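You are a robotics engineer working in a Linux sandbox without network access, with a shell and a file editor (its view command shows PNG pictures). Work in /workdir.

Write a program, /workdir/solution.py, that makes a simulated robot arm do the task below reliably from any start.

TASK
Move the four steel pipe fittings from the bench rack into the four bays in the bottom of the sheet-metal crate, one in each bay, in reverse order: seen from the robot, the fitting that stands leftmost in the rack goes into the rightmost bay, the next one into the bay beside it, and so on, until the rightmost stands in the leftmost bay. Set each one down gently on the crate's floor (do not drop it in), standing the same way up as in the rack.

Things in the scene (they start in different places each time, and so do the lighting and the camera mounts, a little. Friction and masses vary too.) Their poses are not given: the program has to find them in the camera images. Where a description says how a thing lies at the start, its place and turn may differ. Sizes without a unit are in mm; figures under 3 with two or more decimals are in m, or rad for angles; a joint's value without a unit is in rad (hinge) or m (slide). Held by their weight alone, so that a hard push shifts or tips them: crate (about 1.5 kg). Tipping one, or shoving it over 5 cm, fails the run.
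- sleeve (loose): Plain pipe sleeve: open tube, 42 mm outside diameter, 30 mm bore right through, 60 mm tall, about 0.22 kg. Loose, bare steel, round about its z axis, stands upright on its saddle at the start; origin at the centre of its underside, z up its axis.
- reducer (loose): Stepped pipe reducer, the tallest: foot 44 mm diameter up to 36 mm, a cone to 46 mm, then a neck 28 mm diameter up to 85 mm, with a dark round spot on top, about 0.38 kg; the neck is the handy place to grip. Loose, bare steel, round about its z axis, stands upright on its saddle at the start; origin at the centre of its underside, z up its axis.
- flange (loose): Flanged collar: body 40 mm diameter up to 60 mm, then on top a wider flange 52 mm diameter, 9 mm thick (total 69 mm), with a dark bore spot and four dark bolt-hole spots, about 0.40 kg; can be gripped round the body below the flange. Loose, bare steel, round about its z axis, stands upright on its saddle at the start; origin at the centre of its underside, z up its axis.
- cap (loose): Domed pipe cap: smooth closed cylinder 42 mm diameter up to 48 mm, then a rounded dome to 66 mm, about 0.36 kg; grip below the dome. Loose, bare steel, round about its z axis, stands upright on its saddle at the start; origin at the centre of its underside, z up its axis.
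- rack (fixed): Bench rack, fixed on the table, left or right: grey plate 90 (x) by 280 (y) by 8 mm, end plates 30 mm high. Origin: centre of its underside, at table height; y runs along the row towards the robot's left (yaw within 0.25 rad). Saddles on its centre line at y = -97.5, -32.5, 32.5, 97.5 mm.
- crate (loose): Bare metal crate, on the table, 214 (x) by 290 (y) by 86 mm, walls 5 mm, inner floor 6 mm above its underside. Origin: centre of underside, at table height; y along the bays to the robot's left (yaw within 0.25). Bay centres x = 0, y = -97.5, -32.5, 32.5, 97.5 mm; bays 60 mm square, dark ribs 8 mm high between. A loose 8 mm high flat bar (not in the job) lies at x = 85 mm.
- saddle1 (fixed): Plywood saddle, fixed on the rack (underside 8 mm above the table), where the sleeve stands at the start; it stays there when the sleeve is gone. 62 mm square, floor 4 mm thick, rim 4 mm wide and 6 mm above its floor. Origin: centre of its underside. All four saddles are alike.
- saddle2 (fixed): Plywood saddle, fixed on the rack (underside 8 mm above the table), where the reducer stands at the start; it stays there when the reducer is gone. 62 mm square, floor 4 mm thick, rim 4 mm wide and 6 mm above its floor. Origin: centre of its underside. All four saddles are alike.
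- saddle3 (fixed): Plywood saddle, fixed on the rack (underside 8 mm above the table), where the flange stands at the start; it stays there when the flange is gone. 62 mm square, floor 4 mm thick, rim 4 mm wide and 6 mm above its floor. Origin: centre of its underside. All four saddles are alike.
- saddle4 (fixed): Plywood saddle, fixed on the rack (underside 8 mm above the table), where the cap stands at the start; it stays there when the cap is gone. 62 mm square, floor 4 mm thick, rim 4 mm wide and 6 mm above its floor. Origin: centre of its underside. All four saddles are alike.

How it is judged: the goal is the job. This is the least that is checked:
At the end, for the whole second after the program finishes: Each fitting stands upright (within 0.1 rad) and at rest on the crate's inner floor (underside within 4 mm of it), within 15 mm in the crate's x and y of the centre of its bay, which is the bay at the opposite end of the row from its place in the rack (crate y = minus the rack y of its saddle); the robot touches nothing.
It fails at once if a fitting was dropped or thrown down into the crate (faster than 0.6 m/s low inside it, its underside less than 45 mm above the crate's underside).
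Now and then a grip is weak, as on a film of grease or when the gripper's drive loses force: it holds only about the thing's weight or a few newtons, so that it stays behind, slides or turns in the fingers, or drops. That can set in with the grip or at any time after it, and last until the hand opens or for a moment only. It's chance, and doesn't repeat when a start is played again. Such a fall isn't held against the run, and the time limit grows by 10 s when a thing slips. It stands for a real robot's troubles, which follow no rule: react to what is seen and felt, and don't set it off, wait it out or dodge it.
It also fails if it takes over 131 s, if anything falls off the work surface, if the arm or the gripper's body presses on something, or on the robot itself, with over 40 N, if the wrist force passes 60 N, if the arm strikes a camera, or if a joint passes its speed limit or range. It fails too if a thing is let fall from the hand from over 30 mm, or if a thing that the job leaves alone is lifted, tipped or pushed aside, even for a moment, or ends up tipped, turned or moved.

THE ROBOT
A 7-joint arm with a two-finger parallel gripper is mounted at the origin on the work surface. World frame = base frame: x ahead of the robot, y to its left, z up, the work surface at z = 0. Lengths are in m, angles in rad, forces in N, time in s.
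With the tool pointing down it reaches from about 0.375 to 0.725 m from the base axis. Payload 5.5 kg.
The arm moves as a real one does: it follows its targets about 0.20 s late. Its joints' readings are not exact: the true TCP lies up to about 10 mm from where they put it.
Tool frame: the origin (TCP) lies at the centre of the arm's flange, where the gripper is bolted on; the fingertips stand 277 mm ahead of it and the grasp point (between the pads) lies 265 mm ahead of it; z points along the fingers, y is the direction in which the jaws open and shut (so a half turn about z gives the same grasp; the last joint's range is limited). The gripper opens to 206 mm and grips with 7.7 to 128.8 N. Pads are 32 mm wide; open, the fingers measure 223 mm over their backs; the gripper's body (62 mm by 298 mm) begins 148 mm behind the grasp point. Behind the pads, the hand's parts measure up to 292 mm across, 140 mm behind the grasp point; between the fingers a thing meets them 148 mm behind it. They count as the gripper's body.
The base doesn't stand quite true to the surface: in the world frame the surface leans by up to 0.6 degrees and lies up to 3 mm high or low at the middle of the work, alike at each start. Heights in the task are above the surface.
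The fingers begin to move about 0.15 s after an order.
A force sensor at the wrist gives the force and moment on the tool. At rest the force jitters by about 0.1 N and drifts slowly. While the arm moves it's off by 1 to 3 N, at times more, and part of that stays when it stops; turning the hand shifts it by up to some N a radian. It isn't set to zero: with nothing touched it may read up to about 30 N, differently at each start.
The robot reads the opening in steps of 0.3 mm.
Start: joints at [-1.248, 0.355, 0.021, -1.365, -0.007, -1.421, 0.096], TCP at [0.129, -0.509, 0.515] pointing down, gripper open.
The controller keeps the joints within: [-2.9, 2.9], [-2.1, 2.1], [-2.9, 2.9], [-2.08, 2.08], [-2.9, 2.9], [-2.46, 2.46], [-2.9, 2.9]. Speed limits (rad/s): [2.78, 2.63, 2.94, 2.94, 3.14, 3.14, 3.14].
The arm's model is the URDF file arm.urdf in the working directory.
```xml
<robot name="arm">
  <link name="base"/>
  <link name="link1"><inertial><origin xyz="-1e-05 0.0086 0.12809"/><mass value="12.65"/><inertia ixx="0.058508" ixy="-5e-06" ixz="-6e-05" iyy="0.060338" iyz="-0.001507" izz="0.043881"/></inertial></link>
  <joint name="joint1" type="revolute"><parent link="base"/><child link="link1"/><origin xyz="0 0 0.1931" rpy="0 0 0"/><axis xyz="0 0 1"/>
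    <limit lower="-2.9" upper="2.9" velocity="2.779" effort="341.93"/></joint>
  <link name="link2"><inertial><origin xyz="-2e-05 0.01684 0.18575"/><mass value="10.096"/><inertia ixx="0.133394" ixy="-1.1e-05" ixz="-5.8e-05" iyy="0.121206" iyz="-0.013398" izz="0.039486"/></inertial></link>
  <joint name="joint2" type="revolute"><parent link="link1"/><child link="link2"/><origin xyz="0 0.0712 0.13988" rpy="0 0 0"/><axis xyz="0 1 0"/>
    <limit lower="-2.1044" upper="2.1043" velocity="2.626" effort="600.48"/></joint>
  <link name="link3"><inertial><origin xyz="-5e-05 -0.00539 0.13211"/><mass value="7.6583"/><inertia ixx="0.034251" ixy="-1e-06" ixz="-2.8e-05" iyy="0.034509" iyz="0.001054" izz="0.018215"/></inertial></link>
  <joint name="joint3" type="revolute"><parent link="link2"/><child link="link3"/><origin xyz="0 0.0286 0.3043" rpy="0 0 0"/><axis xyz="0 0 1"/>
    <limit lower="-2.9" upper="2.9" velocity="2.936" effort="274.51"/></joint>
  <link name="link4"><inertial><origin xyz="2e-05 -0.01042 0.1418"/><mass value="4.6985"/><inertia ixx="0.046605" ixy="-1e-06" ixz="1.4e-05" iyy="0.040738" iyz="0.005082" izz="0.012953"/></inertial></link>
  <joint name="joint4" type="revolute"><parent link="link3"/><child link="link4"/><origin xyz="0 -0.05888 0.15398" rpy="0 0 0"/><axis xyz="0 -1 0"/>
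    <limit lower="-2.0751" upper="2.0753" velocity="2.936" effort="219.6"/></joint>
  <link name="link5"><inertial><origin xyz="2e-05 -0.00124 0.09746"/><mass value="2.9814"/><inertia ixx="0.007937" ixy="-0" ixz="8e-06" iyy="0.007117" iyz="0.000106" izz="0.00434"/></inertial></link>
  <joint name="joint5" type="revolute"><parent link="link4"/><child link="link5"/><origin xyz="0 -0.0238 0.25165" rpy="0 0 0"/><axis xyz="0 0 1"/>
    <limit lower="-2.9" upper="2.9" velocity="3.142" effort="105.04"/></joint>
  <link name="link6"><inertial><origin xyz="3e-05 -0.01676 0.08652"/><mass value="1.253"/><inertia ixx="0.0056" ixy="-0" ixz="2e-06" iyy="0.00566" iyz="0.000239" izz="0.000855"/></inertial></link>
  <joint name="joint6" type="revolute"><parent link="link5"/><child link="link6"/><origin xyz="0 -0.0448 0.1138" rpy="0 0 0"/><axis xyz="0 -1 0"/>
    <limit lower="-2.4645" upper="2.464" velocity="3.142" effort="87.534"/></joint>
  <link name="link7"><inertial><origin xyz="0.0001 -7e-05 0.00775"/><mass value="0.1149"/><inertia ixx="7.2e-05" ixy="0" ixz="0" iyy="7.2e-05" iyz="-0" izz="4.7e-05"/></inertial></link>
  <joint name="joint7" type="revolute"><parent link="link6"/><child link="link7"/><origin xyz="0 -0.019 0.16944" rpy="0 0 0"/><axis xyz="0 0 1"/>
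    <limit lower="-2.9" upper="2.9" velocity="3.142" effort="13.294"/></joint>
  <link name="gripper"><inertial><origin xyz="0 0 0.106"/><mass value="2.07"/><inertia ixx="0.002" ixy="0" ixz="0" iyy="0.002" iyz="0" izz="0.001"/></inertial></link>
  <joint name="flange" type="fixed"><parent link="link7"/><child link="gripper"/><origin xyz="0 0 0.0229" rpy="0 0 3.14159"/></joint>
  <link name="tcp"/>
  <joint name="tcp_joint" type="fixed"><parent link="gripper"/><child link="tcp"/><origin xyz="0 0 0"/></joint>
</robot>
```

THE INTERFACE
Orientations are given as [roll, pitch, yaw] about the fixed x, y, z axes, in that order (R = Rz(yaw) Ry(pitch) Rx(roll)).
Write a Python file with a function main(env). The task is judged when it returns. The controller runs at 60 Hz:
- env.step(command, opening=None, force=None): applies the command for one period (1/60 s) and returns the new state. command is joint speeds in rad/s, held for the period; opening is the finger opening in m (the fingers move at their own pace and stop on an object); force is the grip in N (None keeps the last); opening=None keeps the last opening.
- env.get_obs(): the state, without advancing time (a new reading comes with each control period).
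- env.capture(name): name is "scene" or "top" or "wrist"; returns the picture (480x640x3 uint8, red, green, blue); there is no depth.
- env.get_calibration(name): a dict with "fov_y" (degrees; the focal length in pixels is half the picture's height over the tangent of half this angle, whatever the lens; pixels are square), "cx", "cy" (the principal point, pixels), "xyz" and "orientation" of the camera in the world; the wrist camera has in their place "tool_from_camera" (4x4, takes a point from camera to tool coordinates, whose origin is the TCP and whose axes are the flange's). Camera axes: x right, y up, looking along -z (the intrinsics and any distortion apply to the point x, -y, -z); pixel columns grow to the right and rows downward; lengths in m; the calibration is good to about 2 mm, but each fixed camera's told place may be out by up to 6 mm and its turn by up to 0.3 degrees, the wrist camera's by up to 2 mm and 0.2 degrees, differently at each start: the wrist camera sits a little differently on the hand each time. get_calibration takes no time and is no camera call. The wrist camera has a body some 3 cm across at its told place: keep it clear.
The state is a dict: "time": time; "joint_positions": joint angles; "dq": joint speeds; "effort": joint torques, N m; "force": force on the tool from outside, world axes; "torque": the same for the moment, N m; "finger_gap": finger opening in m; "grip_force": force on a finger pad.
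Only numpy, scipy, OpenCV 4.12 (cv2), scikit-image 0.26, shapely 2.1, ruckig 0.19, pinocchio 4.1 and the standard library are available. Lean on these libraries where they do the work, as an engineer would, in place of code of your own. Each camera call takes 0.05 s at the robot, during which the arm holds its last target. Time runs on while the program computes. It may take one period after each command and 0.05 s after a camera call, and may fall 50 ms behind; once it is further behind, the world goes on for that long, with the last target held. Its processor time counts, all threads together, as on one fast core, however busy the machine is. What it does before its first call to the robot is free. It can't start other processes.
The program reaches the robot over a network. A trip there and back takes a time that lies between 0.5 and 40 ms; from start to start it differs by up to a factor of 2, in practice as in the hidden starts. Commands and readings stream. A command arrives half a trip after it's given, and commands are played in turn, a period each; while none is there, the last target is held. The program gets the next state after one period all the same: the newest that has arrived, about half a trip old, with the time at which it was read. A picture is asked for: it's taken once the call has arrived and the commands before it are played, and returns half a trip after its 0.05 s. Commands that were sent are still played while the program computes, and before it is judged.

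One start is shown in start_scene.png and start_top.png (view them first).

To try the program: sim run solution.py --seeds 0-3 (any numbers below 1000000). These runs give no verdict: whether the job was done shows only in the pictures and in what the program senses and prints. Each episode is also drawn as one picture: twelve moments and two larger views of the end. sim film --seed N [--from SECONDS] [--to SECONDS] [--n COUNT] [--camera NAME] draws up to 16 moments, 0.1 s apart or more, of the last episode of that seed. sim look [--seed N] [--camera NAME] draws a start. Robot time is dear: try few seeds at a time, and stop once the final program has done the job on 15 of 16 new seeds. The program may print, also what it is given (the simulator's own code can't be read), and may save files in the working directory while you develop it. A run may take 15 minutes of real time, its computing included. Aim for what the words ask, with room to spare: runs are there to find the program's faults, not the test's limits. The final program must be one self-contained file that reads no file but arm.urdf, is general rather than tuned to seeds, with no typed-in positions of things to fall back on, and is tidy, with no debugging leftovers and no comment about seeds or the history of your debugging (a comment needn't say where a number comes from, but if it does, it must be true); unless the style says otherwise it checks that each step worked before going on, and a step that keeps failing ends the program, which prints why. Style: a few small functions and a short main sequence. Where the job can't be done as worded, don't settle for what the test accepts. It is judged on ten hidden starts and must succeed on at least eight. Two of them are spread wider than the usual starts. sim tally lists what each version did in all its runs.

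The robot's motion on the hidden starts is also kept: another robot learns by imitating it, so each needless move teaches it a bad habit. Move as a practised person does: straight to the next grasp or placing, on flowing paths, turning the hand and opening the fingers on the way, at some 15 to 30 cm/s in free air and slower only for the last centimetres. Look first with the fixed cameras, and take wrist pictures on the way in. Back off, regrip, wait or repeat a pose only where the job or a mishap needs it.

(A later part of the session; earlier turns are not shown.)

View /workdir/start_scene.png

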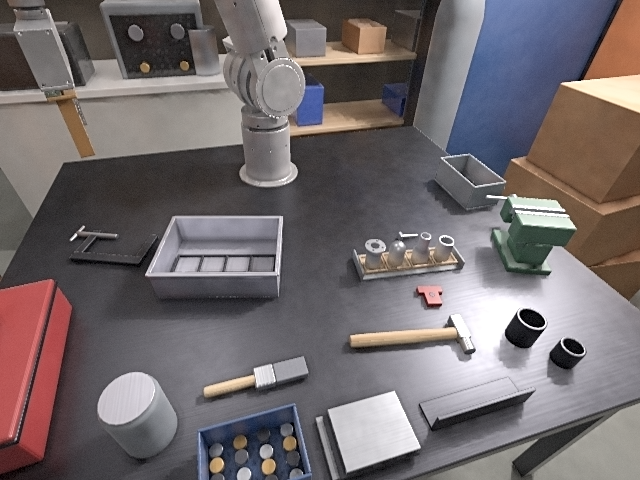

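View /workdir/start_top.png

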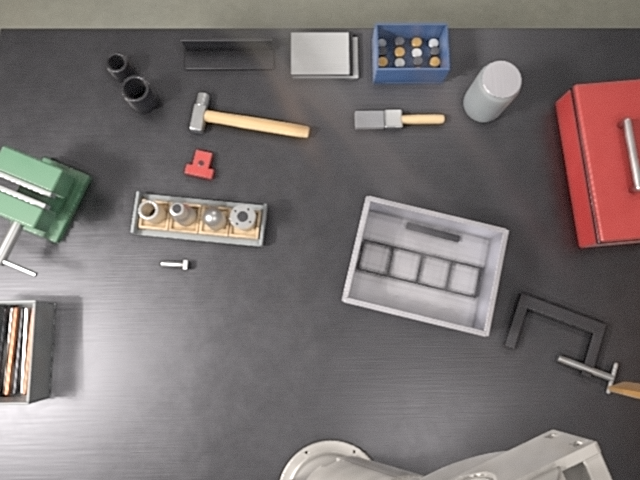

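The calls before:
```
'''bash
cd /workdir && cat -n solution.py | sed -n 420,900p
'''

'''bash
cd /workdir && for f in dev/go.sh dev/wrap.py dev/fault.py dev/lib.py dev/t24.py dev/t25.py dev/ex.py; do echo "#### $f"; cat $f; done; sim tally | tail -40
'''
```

```text
   420	        """The height of what a fitting at xy rests on."""
   421	        if self.ground(xy) is CRATE:
   422	            on_ribs = not standing and abs(local(self.crate, [*xy, 0])[0]) < 0.045
   423	            return self.crate[2, 3] + (RIB_TOP if on_ribs else CRATE_FLOOR)
   424	        if self.ground(xy) is RACK:
   425	            return self.rack[2, 3] + (SADDLE_FLOOR if standing else SADDLE_RIM)
   426	        # The arm misjudges the bench's height more, the further it reaches.
   427	        return np.dot(xy, xy) * np.mean([T[2, 3] / (T[:2, 3] @ T[:2, 3]) for T in (self.rack, self.crate)])
   428	
   429	    def resting(self, shape, xy, axis):
   430	        T = pointing((*xy, 0), axis)
   431	        T[2, 3] = self.floor(xy, abs(T[2, 2]) > 0.8) - shape.lowest(T)
   432	        return T
   433	
   434	    def find_stray(self, view, fittings, near):
   435	        """Look for one of `fittings` near a place, and note its pose; returns it, or None."""
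   436	        if (abs(local(self.crate, [*near, 0])[:2]) < np.add(LIP, 0.03)).all():
   437	            self.crate = relocate(view, CRATE, self.crate)
   438	        view.play_down(CRATE, self.crate)
   439	        view.play_down(RACK, self.rack)
   440	        score, T, fitting = ranked((*self.examine(view, f.shape, near), f) for f in fittings)[0]
   441	        if score < SEEN + 0.1:
   442	            return None
   443	        if fitting.shape is SLEEVE and T[2, 2] < 0.8 and T[:2, 2] @ fitting.pose[:2, 2] < 0:
   444	            T = pointing(T[:3, 3], -T[:3, 2])    # its ends look alike: keep the last sense
   445	        in_bay = T[2, 2] > np.cos(0.08) and abs(local(self.bay(fitting), T[:3, 3])[:2]).max() < 0.010
   446	        fitting.pose, fitting.state = T, "placed" if in_bay else "loose"
   447	        return fitting
   448	
   449	    def examine(self, view, shape, near):
   450	        """The score and the pose of the best fit of a fitting that may lie any way round."""
   451	        def ring(rise, count):
   452	            return [(np.cos(a), np.sin(a), rise) for a in np.linspace(0, 2 * np.pi, count, endpoint=False)]
   453	
   454	        def settle(T, axis):
   455	            z = self.resting(shape, T[:2, 3], axis)[2, 3]
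   456	            return pointing(view.at_height(view.project(T[:3, 3]), z), axis)
   457	
   458	        def closer(T):
   459	            for radius in 0.006, 0.003:
   460	                score, T = view.fit(shape.whole, [settle(T, T[:3, 2])], radius, (0, 1, 3, 4, 5))
   461	            return score, T
   462	
   463	        axes = ring(0.1 if shape is FLANGE else 0.0, 30) + ([-UP] if shape is FLANGE else [])
   464	        axes += ring(4.0, 8) if self.ground(near) else []    # leaning on a rib or a rim
   465	        rough = ranked(view.search(shape.whole, self.resting(shape, near, axis), 0.04) for axis in axes)
   466	        standing = settle(view.search(shape, self.resting(shape, near, UP), 0.04)[1], UP)
   467	        score, standing = view.fit(shape.whole, [standing], 0.003)
   468	        fits = [(score + 0.08, standing)] + [closer(T) for _, T in rough[:5]]
   469	        return ranked((score - 1.5 * np.linalg.norm(T[:2, 3] - near), T) for score, T in fits)[0]
   470	
   471	    def check(self, view, fittings):
   472	        """Mark as loose those in view that no longer seem to stand where they should."""
   473	        for f in fittings:
   474	            if view.shows(f.shape, f.pose) and view.fit(f.shape, [f.pose], 0.009)[0] < f.shape.seen:
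   475	                print(f"The {f.shape.name} is not where it should be.")
   476	                f.state = "loose"
   477	
   478	    def changes(self):
   479	        """The places that changed most since the start and that no known fitting explains."""
   480	        now = self.top.image
   481	        change = View.grey(cv2.absdiff(now, self.first_top.image).astype(np.float32)).clip(0, 60)
   482	        change[woodiness(now) > 0.1] = 0
   483	        for f in self.fittings:
   484	            if f.state != "lost":
   485	                outline = cv2.convexHull(self.top.project(apply(f.pose, f.shape.mesh)).reshape(-1, 2).astype(np.int32))
   486	                cv2.fillConvexPoly(change, outline, 0)
   487	                cv2.polylines(change, [outline], True, 0, 7)
   488	        change = cv2.GaussianBlur(cv2.morphologyEx(change, cv2.MORPH_OPEN, np.ones((3, 3))), (0, 0), 7)
   489	        places = []
   490	        while len(places) < 3 and change.max() > 3:
   491	            pixel = cv2.minMaxLoc(change)[3]
   492	            cv2.circle(change, pixel, 25, 0, -1)
   493	            xy = self.top.at_height(np.array(pixel), 0.025)[:2]
   494	            if 0.31 < np.linalg.norm(xy) < 0.78 and abs(np.arctan2(xy[1], xy[0])) < 1.1:
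   495	                places.append(xy)
   496	        return places
   497	
   498	    def free_spot(self, near):
   499	        """A bare part of the bench with room to lean the hand: its xy and its bearing."""
   500	        grey = cv2.GaussianBlur(np.log(View.grey(plan(self.top, 0.01)) + 20), (0, 0), 1)
   501	        busy = (cv2.morphologyEx(grey, cv2.MORPH_GRADIENT, np.ones((3, 3))) - 0.08).clip(0, 0.2)
   502	        taken = shapely.union_all(self.obstacles(None))
   503	        spots = []
   504	        for radius in 0.41, 0.45, 0.49:
   505	            for bearing in np.arange(-0.9, 0.91, 0.1):
   506	                T = pose(rotvec=bearing * UP) @ pose((radius, 0, 0))
   507	                room = np.linalg.norm((GRID - T[:2, 3]) @ T[:2, :2] / [0.075, 0.11], axis=2)
   508	                blocked = footprint(T, corners(0.07, 0.13)).intersection(taken).area
   509	                cost = (busy * (1 - room ** 2).clip(0)).sum() + 1e5 * blocked + np.linalg.norm(T[:2, 3] - near)
   510	                spots.append((-cost, T[:2, 3], bearing))
   511	        return ranked(spots)[0][1:]
   512	
   513	    def obstacles(self, but):
   514	        """Footprints of what the fingers must keep clear of."""
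   515	        walls = footprint(self.crate, corners(*LIP)) - footprint(self.crate, corners(*INNER))
   516	        ends = [footprint(self.rack, corners(0.045, 0.0025, 0, y)) for y in (-0.1375, 0.1375)]
   517	        return [walls, *ends] + [footprint(f.pose, f.shape.mesh[:, ::2]) for f in self.fittings
   518	                                 if f is not but and f.state != "lost"]
   519	
   520	    def next_fitting(self):
   521	        """Find lost ones first, then deal with strays, then go on along the rack."""
   522	        todo = [f for f in self.fittings if f.state != "placed"]
   523	        return min(todo, default=None, key=lambda f: (f.state != "lost", f.state != "loose", f.upright))
   524	
   525	    def bay_is_free(self, fitting):
   526	        bay = footprint(self.bay(fitting), corners(0.045, 0.024))
   527	        return not any(bay.intersects(footprint(f.pose, f.shape.mesh[:, ::2])) for f in self.fittings
   528	                       if f is not fitting and f.state == "loose")
   529	
   530	
   531	# ---------------------------------------------------------------- moving
   532	
   533	class Axes:
   534	    """A group of jerk-limited axes that can be given a new target at any time."""
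   535	
   536	    def __init__(self, position, acceleration):
   537	        n = len(position)
   538	        self.ruckig, self.state, self.result = Ruckig(n, DT), InputParameter(n), OutputParameter(n)
   539	        self.state.synchronization = Synchronization.Phase
   540	        self.state.current_position = self.state.target_position = position
   541	        self.state.max_acceleration, self.state.max_jerk = acceleration, [6 * a for a in acceleration]
   542	        self.state.max_velocity = acceleration
   543	
   544	    def aim(self, target, speed, final_speed=0.0):
   545	        self.state.control_interface = ControlInterface.Position
   546	        self.state.target_position, self.state.max_velocity = list(target), list(speed)
   547	        self.state.target_velocity = [final_speed] * len(target)
   548	
   549	    def brake(self):
   550	        self.state.control_interface = ControlInterface.Velocity
   551	        self.state.target_velocity = [0.0] * len(self.position)
   552	
   553	    def advance(self):
   554	        self.ruckig.update(self.state, self.result)
   555	        self.result.pass_to_input(self.state)
   556	        return self.position
   557	
   558	    @property
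   559	    def position(self):
   560	        return np.array(self.state.current_position)
   561	
   562	    @property
   563	    def to_go(self):
   564	        return self.state.target_position - self.position
   565	
   566	
   567	class Arm:
   568	    """Moves the hand frame: origin at the grasp point, x along the jaws, z up the fingers.
   569	    A hand goal is (x, y, z, yaw, tilt)."""
   570	    HAND = pose((0, 0, GRASP_POINT), np.array([1, -1, 0]) * np.pi / np.sqrt(2))
   571	
   572	    def __init__(self, env):
   573	        self.env, self.obs = env, env.get_obs()
   574	        self.model = pin.buildModelFromUrdf("arm.urdf")
   575	        flange = self.model.frames[self.model.getFrameId("tcp")]
   576	        self.frame = self.model.addFrame(pin.Frame("hand", flange.parentJoint, flange.placement * pin.SE3(self.HAND),
   577	                                                   pin.FrameType.OP_FRAME))
   578	        self.data = self.model.createData()
   579	        self.lower, self.upper = self.model.lowerPositionLimit + 0.03, self.model.upperPositionLimit - 0.03
   580	        self.lower[2], self.upper[2], self.upper[3] = -0.9, 0.9, -0.25    # keep the elbow up and bent
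   581	        self.q = np.array(self.obs["joint_positions"])
   582	        x, y, z, yaw, tilt = self.home = (*self.hand()[:3, 3], yaw_of(self.hand()), 0.0)
   583	        self.level, self.vertical = Axes([x, y, yaw, tilt], [0.8, 0.8, 3.0, 1.5]), Axes([z], [0.8])
   584	        self.opening, self.grip, self.weak = OPENING, GRIP, False
   585	        self.held = self.held_gap = None    # the pose in the hand, and the finger gap, of a load
   586	        self.forces, self.push = deque([self.obs["force"]], 60), np.zeros(3)
   587	        self.stepped = time.process_time()
   588	
   589	    def hand(self, q=None):
   590	        pin.forwardKinematics(self.model, self.data, self.obs["joint_positions"] if q is None else q)
   591	        return pin.updateFramePlacement(self.model, self.data, self.frame).homogeneous
   592	
   593	    def follow(self, goal):
   594	        """The joint step towards `goal`. At the edge of its reach the hand leans."""
   595	        now = self.hand(self.q)
   596	        error = np.r_[goal[:3, 3] - now[:3, 3], pin.log3(goal[:3, :3] @ now[:3, :3].T)]
   597	        J = pin.computeFrameJacobian(self.model, self.data, self.q, self.frame, pin.LOCAL_WORLD_ALIGNED)
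   598	        weight, damping = np.array([1, 1, 1, 0.05, 0.05, 0.05]), 0.002
   599	        elbow_up = -self.q * [0, 0, 2 * DT, 0, 0, 0, 0]
   600	        bounds = np.maximum(self.lower - self.q, -1.8 * DT), np.minimum(self.upper - self.q, 1.8 * DT)
   601	        return lsq_linear(np.vstack([weight[:, None] * J, damping * np.eye(7)]),
   602	                          np.r_[weight * error, damping * elbow_up], bounds, method="bvls").x
   603	
   604	    def step(self, limit=BUMP):
   605	        """One control period, watching the wrist force and the load."""
   606	        (x, y, yaw, tilt), (z,) = self.level.advance(), self.vertical.advance()
   607	        change = self.follow(pose((x, y, z)) @ turned(yaw, tilt))
   608	        self.obs = self.env.step(change / DT, self.opening, self.grip)
   609	        self.q, self.stepped = self.q + change, time.process_time()
   610	        self.push = self.obs["force"] - np.median(self.forces, 0)
   611	        self.forces.append(self.obs["force"])
   612	        if np.linalg.norm(self.push) > limit:
   613	            raise Mishap("the hand bumped into something")
   614	        if self.dropped:
   615	            raise Mishap("it slipped out of the fingers")
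   616	        if self.held is not None and not self.weak and self.obs["grip_force"] < 0.7 * GRIP:
   617	            self.weak, self.grip = True, HARD_GRIP
   618	
   619	    @property
   620	    def dropped(self):
   621	        return self.held is not None and self.obs["finger_gap"] < self.held_gap - 0.005
   622	
   623	    def tick(self):
   624	        if time.process_time() - self.stepped > 0.6 * DT:
   625	            self.step()
   626	
   627	    def run(self, done, seconds=10.0, limit=BUMP):
   628	        """Go on until done() or for at most `seconds`; returns done()."""
   629	        for _ in range(round(seconds / DT)):
   630	            if done():
   631	                break
   632	            self.step(limit)
   633	        return done()
   634	
   635	    def look(self):
   636	        before = self.obs
   637	        image = self.env.capture("wrist")
   638	        self.obs = after = self.env.get_obs()
   639	        path = CubicHermiteSpline(*([o[key] for o in (before, after)] for key in ("time", "joint_positions", "dq")))
   640	        hand = self.hand(path(after["time"] - PICTURE_AGE))
   641	        return View(image, self.env.get_calibration("wrist"), hand @ np.linalg.inv(self.HAND), self.tick), hand
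   642	
   643	    @property
   644	    def z(self):
   645	        return self.vertical.position[0]
   646	
   647	    @property
   648	    def distance(self):
   649	        """What is left of the level move, a turn counted at a lever of 0.3 m."""
   650	        return np.linalg.norm(self.level.to_go * [1, 1, 0.3, 0.3])
   651	
   652	    def head_for(self, x, y, yaw, tilt):
   653	        way = abs([x, y] - self.level.position[:2]) + 1e-6
   654	        self.level.aim([x, y, yaw, tilt], [*np.maximum(SPEED * way / np.linalg.norm(way), 0.08), 1.0, 0.7])
   655	
   656	    def rise(self, height):
   657	        """Start for `height`, and return when it is safe to start sideways."""
   658	        self.vertical.aim([height], [CLIMB if height > self.z else 0.04])
   659	        self.run(lambda: self.z > height - 0.06)
   660	
   661	    def cross(self, goal):
   662	        """Move until nearly over `goal`, bending the path round the robot's base if need be."""
   663	        x, y, _, yaw, tilt = goal
   664	        start, way = self.level.position[:2], [x, y] - self.level.position[:2]
   665	        share = -start @ way / (way @ way + 1e-9)
   666	        nearest = start + share * way
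   667	        if 0.1 < share < 0.9 and np.linalg.norm(nearest) < 0.38:
   668	            self.head_for(*nearest * 0.43 / np.linalg.norm(nearest), yaw, tilt)
   669	            self.run(lambda: self.distance < 0.1)
   670	        self.head_for(x, y, yaw, tilt)
   671	        self.run(lambda: self.distance < 0.035)
   672	
   673	    def approach(self, goal, height):
   674	        """Travel over `goal` at `height`, and take a wrist picture as the hand starts down."""
   675	        self.rise(height)
   676	        self.cross(goal)
   677	        self.vertical.aim([height - 0.033], [0.08])
   678	        self.run(lambda: self.distance < 0.003)
   679	        return self.look()
   680	
   681	    def descend(self, goal, careful, beyond):
   682	        """Go down to `goal`, creeping from `careful` above it to at most `beyond` under it.
   683	        Returns how far above the goal something was touched, or None."""
   684	        x, y, z, yaw, tilt = goal
   685	        self.head_for(x, y, yaw, tilt)
   686	        self.run(lambda: self.distance < 0.02)
   687	        if self.z > z + careful:
   688	            self.vertical.aim([z + careful], [CLIMB], -CREEP if careful else 0.0)
   689	        while self.z > z + careful + 0.0005 and self.push[2] < 2 * TOUCH:
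   690	            if self.z < z + careful + 0.02:
   691	                self.grip = GRIP
   692	            self.step(np.inf)
   693	        if careful:
   694	            self.vertical.aim([z - beyond], [CREEP])
   695	            self.run(lambda: self.push[2] > TOUCH or self.z < z - beyond + 1e-4, limit=np.inf)
   696	            if self.push[2] < TOUCH:
   697	                self.run(lambda: self.push[2] > TOUCH, 0.25, np.inf)
   698	        if self.push[2] < TOUCH:
   699	            return None
   700	        self.vertical.aim([self.hand()[2, 3]], [CLIMB])
   701	        return self.hand()[2, 3] - z
   702	
   703	    def close(self):
   704	        self.opening, self.grip, self.weak = 0.0, GRIP, False
   705	        start = self.obs["finger_gap"]
   706	        self.run(lambda: self.obs["finger_gap"] < start - 0.008, 0.3)
   707	        self.vertical.aim([self.hand()[2, 3]], [CLIMB])    # settle no further with the pads shut
   708	        self.run(lambda: self.obs["grip_force"] > 0.9 * GRIP, 0.7, np.inf)
   709	        return self.obs["finger_gap"]
   710	
   711	    def release(self, opening=OPENING):
   712	        gap = self.obs["finger_gap"]
   713	        self.held, self.opening = None, max(opening, gap + 0.014)
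   714	        if not self.run(lambda: self.obs["finger_gap"] > gap + 0.006, 2.0, np.inf):
   715	            raise Mishap("the fingers do not open")
   716	
   717	    def back_off(self):
   718	        """Stop, and take the load off whatever was hit."""
   719	        self.level.brake()
   720	        self.vertical.brake()
   721	        if np.linalg.norm(self.push) > TOUCH:
   722	            self.head_for(*self.hand()[:2, 3], *self.level.position[2:])
   723	            self.vertical.aim([max(self.z, self.hand()[2, 3] + 0.02)], [CLIMB])
   724	            self.run(lambda: False, 0.8, np.inf)
   725	
   726	
   727	# ---------------------------------------------------------------- the job
   728	
   729	def handy(yaw, xy):
   730	    """Of the two yaws half a turn apart, the one that suits the last joint at xy."""
   731	    least = np.arctan2(xy[1], xy[0]) - 1.15
   732	    return least + (yaw - least) % np.pi
   733	
   734	
   735	def finger_room(frame, body, obstacles):
   736	    """How far out along the frame's x a finger best goes down beside `body`, and its room."""
   737	    points = local(frame, body)
   738	    side = points[(abs(points[:, 1]) < 0.018) & (points[:, 2] > -FINGERTIP - 0.004), 0].max()
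   739	    options = []
   740	    for out in max(OPENING / 2, side + 0.012), side + 0.008, side + 0.005, side + 0.003, side + 0.0015:
   741	        swept = footprint(frame, [(x, y, 0) for x in (side, out + FINGER) for y in (-PAD / 2, PAD / 2)])
   742	        options.append((min(ROOMY, out - side, shapely.distance(swept, obstacles).min()), out))
   743	        if options[-1][0] == ROOMY:
   744	            break
   745	    return ranked(options)[0]
   746	
   747	
   748	def plan_grasp(bench, fitting):
   749	    """The grasp from above that leaves the fingers most room, plainer ones first."""
   750	    shape, T = fitting.shape, fitting.pose
   751	    if abs(T[2, 2]) > 0.8:
   752	        point = shape.on_axis(T, shape.grasp if fitting.upright else shape.half)
   753	        options = [(point, yaw_of(bench.rack) + turn) for turn in (0, 0.4, -0.4, 0.8, -0.8, 1.2, -1.2, 1.6)]
   754	    else:
   755	        heading, aside = np.arctan2(T[1, 2], T[0, 2]), np.cross(UP, T[:3, 2])
   756	        across = [(shape.on_axis(T, height), heading + np.pi / 2 + turn)
   757	                  for height in (0.028, 0.020, 0.036, 0.012) for turn in (0, 0.15, -0.15)]
   758	        along = [(T[:3, 3] + offset * aside, heading) for offset in (0, 0.005, -0.005, 0.009, -0.009)]
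   759	        options = [(point + 0.004 * UP, yaw) for point, yaw in across + along]
   760	    body, obstacles, plans = apply(T, shape.mesh.reshape(-1, 3)), bench.obstacles(fitting), []
   761	    for point, yaw in options:
   762	        (room_a, a), (room_b, b) = (finger_room(pose(point, (yaw + k * np.pi) * UP), body, obstacles) for k in (0, 1))
   763	        middle = apply(pose(point, yaw * UP), [(a - b) / 2, 0, 0])
   764	        plans.append((min(room_a, room_b), (*middle, handy(yaw, middle), 0.0), a + b))
   765	        if plans[-1][0] == ROOMY:
   766	            break
   767	    room, goal, opening = ranked(plans)[0]
   768	    if room <= 0:
   769	        raise Mishap("there is no room for the fingers round it")
   770	    careful = 0.08 if room < 0.003 else 0.0 if T[2, 2] > 0.99 else 0.02
   771	    return goal, opening, careful
   772	
   773	
   774	def plan_leaning_grasp(fitting):
   775	    """A grasp across a lying fitting, the hand leaning 45 degrees towards its top."""
   776	    axis = fitting.pose[:3, 2]
   777	    point = fitting.shape.on_axis(fitting.pose, 0.027) + 0.009 * UP
   778	    yaw = handy(np.arctan2(axis[1], axis[0]) + np.pi / 2, point)
   779	    tilt = (np.pi / 4 - np.arcsin(axis[2])) * np.sign(np.sin(yaw) * axis[0] - np.cos(yaw) * axis[1])
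   780	    return (*point, yaw, tilt)
   781	
   782	
   783	def sight(arm, bench, fitting):
   784	    """Move over a fitting and measure it on the way in."""
   785	    x, y, _ = fitting.pose[:3, 3]
   786	    height = CRUISE + FINGERTIP + (0.0 if fitting.state == "racked" else 0.02)
   787	    arm.rise(height)
   788	    arm.opening = OPENING
   789	    view, _ = arm.approach((x, y, 0, handy(yaw_of(bench.rack), (x, y)), 0), height)
   790	    if fitting.state == "racked":
   791	        bench.rack = relocate(view, RACK, bench.rack)
   792	        bench.identify(view, bench.rack, 2)
   793	        score, T = view.fit(fitting.shape, [fitting.pose], 0.006)
   794	        if score > fitting.shape.seen:
   795	            if fitting.shape.ringed:    # the plain cap is better told by its saddle
   796	                fitting.pose = T
   797	            return
   798	    if not bench.find_stray(view, [fitting], fitting.pose[:2, 3]):
   799	        fitting.state = "lost"
   800	        raise Mishap("it is not where it should be")
   801	
   802	
   803	def pick(arm, bench, fitting, goal, opening, careful, lift):
   804	    """Grip a fitting and start to lift it. A grip that feels weak is given up at once."""
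   805	    shape, arm.opening = fitting.shape, opening
   806	    blocked = arm.descend(goal, careful, 0.0)
   807	    if blocked is not None and blocked > 0.006:
   808	        raise Mishap("the fingers cannot get down round it")
   809	    gap = arm.close()
   810	    if gap < 0.02:
   811	        arm.release(opening)
   812	        fitting.state = "lost"
   813	        raise Mishap("the fingers closed on nothing")
   814	    if fitting.state == "racked" and abs(gap - shape.width) > 0.005:
   815	        arm.release(opening)
   816	        bench.likeness[fitting.slot, SHAPES.index(shape)] -= 3
   817	        raise Mishap("it is not as wide as it should be")
   818	    held = np.linalg.inv(arm.hand()) @ fitting.pose
   819	    axis = held[:3, 2] * ([1, 0, 0] if abs(held[0, 2]) > 0.7 else [0, 1, 1])    # the pads square it up
   820	    arm.held, arm.held_gap = pointing(held[:3, 3] * [0, 1, 1], axis), gap
   821	    arm.vertical.aim([goal[2] + lift], [CLIMB])
   822	    arm.run(lambda: arm.weak or arm.vertical.to_go[0] < min(0.06, lift / 2), limit=np.inf)
   823	    if arm.weak:
   824	        arm.grip = GRIP
   825	        arm.descend(goal, 0.005, 0.0)
   826	        arm.release(opening)
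   827	        raise Mishap("the grip was weak")
   828	
   829	
   830	def measure_load(view, hand, shape, gripped):
   831	    """The load's pose in the hand, and how far it has slid down since it was `gripped`."""
   832	    fits = []
   833	    for slide in np.arange(0, 0.05, 0.004):
   834	        score, T = view.search(shape.whole, hand @ pose(-slide * UP) @ gripped, 0.0025 if shape.ringed else 0.004)
   835	        fits.append((score - 0.1 * (slide > 0) - slide, slide, local(hand, T[:3, 3]) * [0, 1, 1]))
   836	    score, slide, centre = ranked(fits)[0]
   837	    return (pointing(centre, gripped[:3, 2]), slide) if score > SEEN else (gripped, 0.0)
   838	
   839	
   840	def goal_for(arm, shape, xy, floor, yaw, tilt=None):
   841	    """The hand goal that rests the load on `floor` at xy; upright unless a tilt is given."""
   842	    tilt = np.arctan2(*arm.held[1:3, 2]) if tilt is None else tilt
   843	    load = turned(yaw, tilt) @ arm.held
   844	    return (*(xy - load[:2, 3]), floor - shape.lowest(load), yaw, tilt)
   845	
   846	
   847	def set_down(arm, fitting, goal):
   848	    """Lower the load onto the bench, whose height is only roughly known, and let go."""
   849	    arm.descend(goal, 0.012, 0.015)
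   850	    fitting.pose, fitting.state = arm.hand() @ arm.held, "loose"
   851	    arm.release()
   852	
   853	
   854	def put_in_bay(arm, bench, fitting):
   855	    """Carry an upright fitting to its bay, set it down by touch and see that it stands."""
   856	    def goal():
   857	        xy = bench.bay(fitting)[:2, 3]
   858	        return goal_for(arm, fitting.shape, xy, bench.crate[2, 3] + CRATE_FLOOR, handy(yaw_of(bench.crate), xy))
   859	
   860	    gripped = arm.held
   861	    for last_try in False, True:
   862	        view, hand = arm.approach(goal(), goal()[2] + CRUISE - CRATE_FLOOR)
   863	        bench.crate = relocate(view, CRATE, bench.crate)
   864	        arm.held, slide = measure_load(view, hand, fitting.shape, gripped)
   865	        doubt = 0.005 * (slide > 0)
   866	        above = arm.descend(goal(), 0.007 + doubt, 0.009 + slide)
   867	        if above is None or above < 0.005 + doubt or last_try:
   868	            break
   869	        print(f"The {fitting.shape.name} touched down too high; looking again.")
   870	        arm.back_off()
   871	    fitting.pose, fitting.state = bench.bay(fitting), "placed"
   872	    arm.release()
   873	    arm.rise(CRUISE + FINGERTIP)
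   874	    bench.check(arm.look()[0], [f for f in bench.fittings if f.state == "placed"])
   875	
   876	
   877	def put_aside(arm, bench, fitting):
   878	    """Carry a fitting to a free spot. A lying one is laid across the arm's reach, ready to
   879	    be stood up; one that stands on its head is tipped over."""
   880	    xy, bearing = bench.free_spot(fitting.pose[:2, 3])
   881	    yaw = bearing + (np.pi / 2 if abs(arm.held[0, 2]) > 0.7 else 0.0)
   882	    tilt = None if arm.held[2, 2] > 0.8 else 0.85 if arm.held[2, 2] < -0.8 else 0.0
   883	    goal = goal_for(arm, fitting.shape, xy, bench.floor(xy), yaw, tilt)
   884	    arm.rise(goal[2] + CRUISE)
   885	    arm.cross(goal)
   886	    set_down(arm, fitting, goal)
   887	    fitting.laid_out = True
   888	
   889	
   890	def stand_up(arm, bench, fitting):
   891	    """Give a lying fitting a quarter turn where it lies."""
   892	    goal = plan_leaning_grasp(fitting)
   893	    pick(arm, bench, fitting, goal, OPENING, careful=0.015, lift=0.04)
   894	    xy, fitting.laid_out = fitting.pose[:2, 3], False
   895	    set_down(arm, fitting, goal_for(arm, fitting.shape, xy, bench.floor(xy), goal[3]))
   896	
   897	
   898	def look_for_lost(arm, bench):
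   899	    """Clear the top camera's view, then look closely at what has changed on the bench."""
   900	    arm.rise(arm.home[2])
```

```text
#### dev/go.sh
cd /workdir; cat solution.py $2 dev/wrap.py > dev/run.py; sim run dev/run.py --seeds $1
#### dev/wrap.py

_main = main
def main(env):
    import pickle, traceback, zlib
    rec = dict(steps=[], pics=[], ev=[])
    key = zlib.crc32(np.round(env.get_calibration('top')['xyz'], 4).tobytes()) % 10000
    print('rec', key)
    out = open(f'data/s{key}.pkl', 'wb'); n = [0]
    def now(): return rec['steps'][-1][0]['time'] if rec['steps'] else 0
    def flush():
        pickle.dump(('steps', rec['steps'][n[0]:]), out); n[0] = len(rec['steps']); out.flush()
    class Env:
        def get_obs(s): return env.get_obs()
        def get_calibration(s, n): return env.get_calibration(n)
        def capture(s, n):
            o0 = env.get_obs(); im = env.capture(n)
            pickle.dump(('pics', [dict(cam=n, im=im, before=o0, after=env.get_obs(), cal=env.get_calibration(n))]), out)
            return im
        def step(s, c, opening=None, force=None):
            if 'FAULT' in globals(): opening, force = FAULT(rec, opening, force)
            o = env.step(c, opening, force); rec['steps'].append((o, np.array(c), opening))
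            if len(rec['steps']) % 10 == 0: flush()
            return o
    mm = lambda x: np.round(np.asarray(x) * 1e3, 1)
    def spy(owner, name, show):
        f = owner[name] if isinstance(owner, dict) else getattr(owner, name)
        def g(*a, **k):
            r = f(*a, **k); t = show(r, *a)
            if t: print(f'  {now():.1f} {name}: {t}')
            return r
        owner.__setitem__(name, g) if isinstance(owner, dict) else setattr(owner, name, g)
    G = globals()
    spy(Arm, 'descend', lambda r, a, goal, c, b: c and f'{None if r is None else mm(r)} xyerr {mm(a.hand()[:2,3]-goal[:2])}')
    spy(G, 'measure_load', lambda r, v, h, s, g: f'{s.name} slide {mm(r[1])} {mm(r[0][1:3,3])} from {mm(g[1:3,3])}')
    def ex(r, b, v, s, near):
        pickle.dump(('ev', [(now(), s.name, r[1], near, r[0])]), out)
        return f'{s.name} {r[0]:.2f} {mm(r[1][:3,3])} axis {np.round(r[1][:3,2],2)} near {mm(near)}'
    spy(Bench, 'examine', ex)
    spy(Bench, 'changes', lambda r, b: str(mm(r)))
    spy(Bench, 'free_spot', lambda r, b, n: f'{mm(r[0])}')
    spy(G, 'plan_grasp', lambda r, b, f: f.state != 'racked' and f'{np.round(r[0],3)} {r[1]:.3f}')
    def chk(r, b, v, fs):
        t, v.tick = v.tick, lambda: None
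        f = fs[-1] if fs else None
        near = min(fs, key=lambda f: np.linalg.norm(f.pose[:2, 3] - v.flange[:2, 3])) if fs else None
        if near:
            sc, T = v.fit(near.shape, [near.pose], .009); v.tick = t
            return f'{near.shape.name} {sc:.2f} {mm(local(near.pose, T[:3,3])[:2])}'
    spy(Bench, 'check', chk)
    try:
        _main(Env())
    except Exception:
        print(traceback.format_exc())
    finally:
        flush()
#### dev/fault.py

_init = Arm.__init__
def _i(self, env):
    global ARM
    _init(self, env); ARM = self
Arm.__init__ = _i
def FAULT(rec, opening, force):
    st = rec.setdefault('fault', dict(n=0, t=None, prev=1, armed=False, u=np.random.default_rng().uniform(*RANGE)))
    t = rec['steps'][-1][0]['time'] if rec['steps'] else 0
    if opening == 0 and st['prev'] != 0:
        st['n'] += 1; st['t0'] = t
    st['prev'] = opening
    if st['n'] == WHICH and st['t'] is None and ARM.held is not None:
        if ARM.distance > .1: st['armed'] = True
        if (st['armed'] and ARM.distance < st['u']) if MODE == 'near' else t > st['t0'] + st['u']:
            st['t'] = t; st['gap'] = rec['steps'][-1][0]['finger_gap']; print('INJECT at', round(t, 2), round(st['u'], 3))
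    if st['t'] and t < st['t'] + .3 and opening == 0:
        return st['gap'] + .010, force
    return opening, force
#### dev/lib.py
import sys;sys.path.insert(0,'/workdir')
from solution import *
import solution as S
import pickle,glob,time
class Replay:
    def __init__(s,rec):s.rec=rec;s.o=rec['steps'][0][0];s.p=None
    def get_obs(s):return s.o
    def pic(s,n):return s.p if n=='wrist' else next(p for p in s.rec['pics'] if p['cam']==n)
    def capture(s,n):s.o=s.pic(n)['after'];return s.pic(n)['im']
    def get_calibration(s,n):return s.pic(n)['cal']
def load(key):
    if isinstance(key,int):rec=pickle.load(open(f'/workdir/data/r{key}.pkl','rb'))
    else:
        rec=dict(steps=[],pics=[],ev=[]);f=open(f'/workdir/data/s{key}.pkl','rb')
        try:
            while True:k,x=pickle.load(f);rec[k]+=x
        except (EOFError,pickle.UnpicklingError):pass
    e=Replay(rec);a=Arm(e);a.tick=lambda:None;V=[]
    for p in rec['pics']:
        if p['cam']=='wrist':e.p=p;a.obs=p['before'];v,h=a.look();v.hand=h
        else:v=View(p['im'],p['cal'])
        v.t=p['after']['time'];v.cam=p['cam'];v.gap=p['after']['finger_gap'];V.append(v)
    return rec,a,V
def draw(v,segs=(),k=3,box=None,text=''):
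    im=cv2.resize(cv2.copyMakeBorder(v.image,0,480-len(v.image),0,0,0)[...,::-1],None,fx=k,fy=k,interpolation=cv2.INTER_CUBIC)
    for seg in segs:
      for u in v.project(seg).mean(1): cv2.circle(im,tuple(np.round((u+.5)*k-.5).astype(int)),1,(0,0,255),-1)
    if box:
        im=cv2.copyMakeBorder(im,300*k,300*k,300*k,300*k,0);im=im[(box[1]+300)*k:(box[3]+300)*k,(box[0]+300)*k:(box[2]+300)*k]
    im=im.copy();cv2.putText(im,f'{v.t:.1f} {text}',(5,20),0,.6,(0,255,255),2)
    return im
def sheet(ims,n,name='a.png'):
    ims=list(ims)+[ims[0]*0]*(-len(ims)%n)
    cv2.imwrite('/workdir/'+name,np.vstack([np.hstack(ims[i:i+n]) for i in range(0,len(ims),n)]))
TRUTH={2233:'rscf',1450:'cfrs',6292:'fcrs',7543:'srcf',8574:'rcsf',1920:'srfc',8073:'sfcr',2625:'crsf',9771:'csfr'}
KIND={s.name[0]:s for s in SHAPES}
#### dev/t24.py
from lib import *
np.set_printoptions(precision=3,suppress=True,linewidth=220)
out=[]
for key in ('7827','9522','2923'):
    rec,a,V=load(key);W=[v for v in V if v.cam=='wrist'];b=Bench(a.env);b.rack=relocate(W[0],RACK,b.rack);b.crate=relocate(W[1],CRATE,b.crate);b.fittings[0].pose=b.bay(b.fittings[0]);b.fittings[0].state='placed'
    for t,name,T,near,sc in rec['ev'][:4]:
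        v=[v for v in W if v.t<=t][-1];u=v.project(np.r_[near,.025]).astype(int);f=next(f for f in b.fittings if f.shape.name==name)
        r=b.find_stray(v,[f],near);s2,T=b.examine(v,f.shape,near)
        try:g=plan_grasp(b,f) if r else None
        except Mishap as e:g=e
        print(key,round(t,1),round(sc,2),round(s2,2),local(b.crate,T[:3,3]),T[:3,2],g if not isinstance(g,tuple) else np.r_[g[0],g[1],g[2]])
        out.append(draw(v,[v.edges(f.shape,T)],2,(u[0]-100,u[1]-100,u[0]+100,u[1]+100),f'{key} {name} {s2:.2f}'))
sheet(out,4)
# standing fittings in saddles and bays must still be read as standing
for key,tr in TRUTH.items():
    rec,a,V=load(key);b=Bench(a.env);W=[v for v in V if v.cam=='wrist'];order=[f.slot for f in b.fittings]
    for n in range(len(W)//4):
        v0,v1,v2,v3=W[4*n:4*n+4];s=KIND[tr[order[n]]]
        if v2.gap<.025:continue
        try:b.rack=relocate(v0,RACK,b.rack);b.crate=relocate(v2,CRATE,b.crate)
        except Mishap:continue
        o=[]
        for v,T in((v0,b.saddle(order[n],s,b.rack)),(v3,b.crate@pose((0,-ROW[order[n]],.04)))):
            v.play_down(CRATE,b.crate);v.play_down(RACK,b.rack);sc,F=b.examine(v,s,T[:2,3]);o+=[f'{sc:.2f} up {F[2,2]:.2f} d {np.linalg.norm((F-T)[:2,3])*1e3:4.1f} |']
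        print(key,s.name[0],*o)
#### dev/t25.py
from lib import *
out=[]
for key in sys.argv[1:]:
    rec,a,V=load(key);T=[v for v in V if v.cam=='top'];W=[v for v in V if v.cam=='wrist' and v.t>T[1].t]
    d=draw(T[1],k=2,box=(100,100,540,340));out+=[d]
    T[1].image=np.clip(cv2.absdiff(T[1].image,T[0].image).astype(int)*4,0,255).astype(np.uint8);out+=[draw(T[1],k=2,box=(100,100,540,340))]
sheet(out,2,'b.png')
#### dev/ex.py
from lib import *
out=[]
for key in sys.argv[1:]:
    rec,a,V=load(key);W=[v for v in V if v.cam=='wrist']
    for t,name,T,near,sc in rec['ev']:
        v=[v for v in W if v.t<=t][-1];u=v.project(np.r_[near,.025]).astype(int)
        out.append(draw(v,[v.edges(KIND[name[0]],T)],2,(u[0]-100,u[1]-100,u[0]+100,u[1]+100),f'{key} {name} {sc:.2f}'))
    F=np.array([o['force'] for o,_,_ in rec['steps']]);t=np.array([o['time'] for o,_,_ in rec['steps']])
    n=np.linalg.norm(F-np.median(F,0),axis=1);print(key,[(round(float(t[i]),1),round(float(n[i]))) for i in range(20,len(t)-20) if n[i]>18 and n[i]==n[i-20:i+20].max()])
if out:sheet(out,4)
version 1, dev/probe.py: 2 runs, on seeds 1-2; peak wrist force 0 N, highest fall 0 mm, largest shift of a thing to be left alone 0 mm
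version 2, dev/exp1.py: 1 runs, on seeds 3; peak wrist force 42 N, highest fall 2 mm, largest shift of a thing to be left alone 0 mm
version 3, dev/run.py: 4 runs, on seeds 1-4; peak wrist force 112 N, highest fall 0 mm, largest shift of a thing to be left alone 0 mm
version 4, dev/run.py: 1 runs, on seeds 5; peak wrist force 17 N, highest fall 49 mm, largest shift of a thing to be left alone 104 mm
version 5, dev/run.py: 6 runs, on seeds 6-11; peak wrist force 56 N, highest fall 116 mm, largest shift of a thing to be left alone 7 mm
version 6, dev/run.py: 2 runs, on seeds 2-3; peak wrist force 31 N, highest fall 0 mm, largest shift of a thing to be left alone 0 mm
version 7, dev/run.py: 2 runs, on seeds 2-3; peak wrist force 30 N, highest fall 0 mm, largest shift of a thing to be left alone 0 mm
version 8, dev/run.py: 2 runs, on seeds 7-8; peak wrist force 41 N, highest fall 82 mm, largest shift of a thing to be left alone 1 mm
version 9, dev/run.py: 3 runs, on seeds 12-14; peak wrist force 28 N, highest fall 105 mm, largest shift of a thing to be left alone 8 mm
version 10, dev/run.py: 2 runs, on seeds 15-16; peak wrist force 74 N, highest fall 103 mm, largest shift of a thing to be left alone 1 mm
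version 11, dev/run.py: 2 runs, on seeds 17-18; peak wrist force 9 N, highest fall 83 mm, largest shift of a thing to be left alone 0 mm
The program as it stands hasn't run.
```

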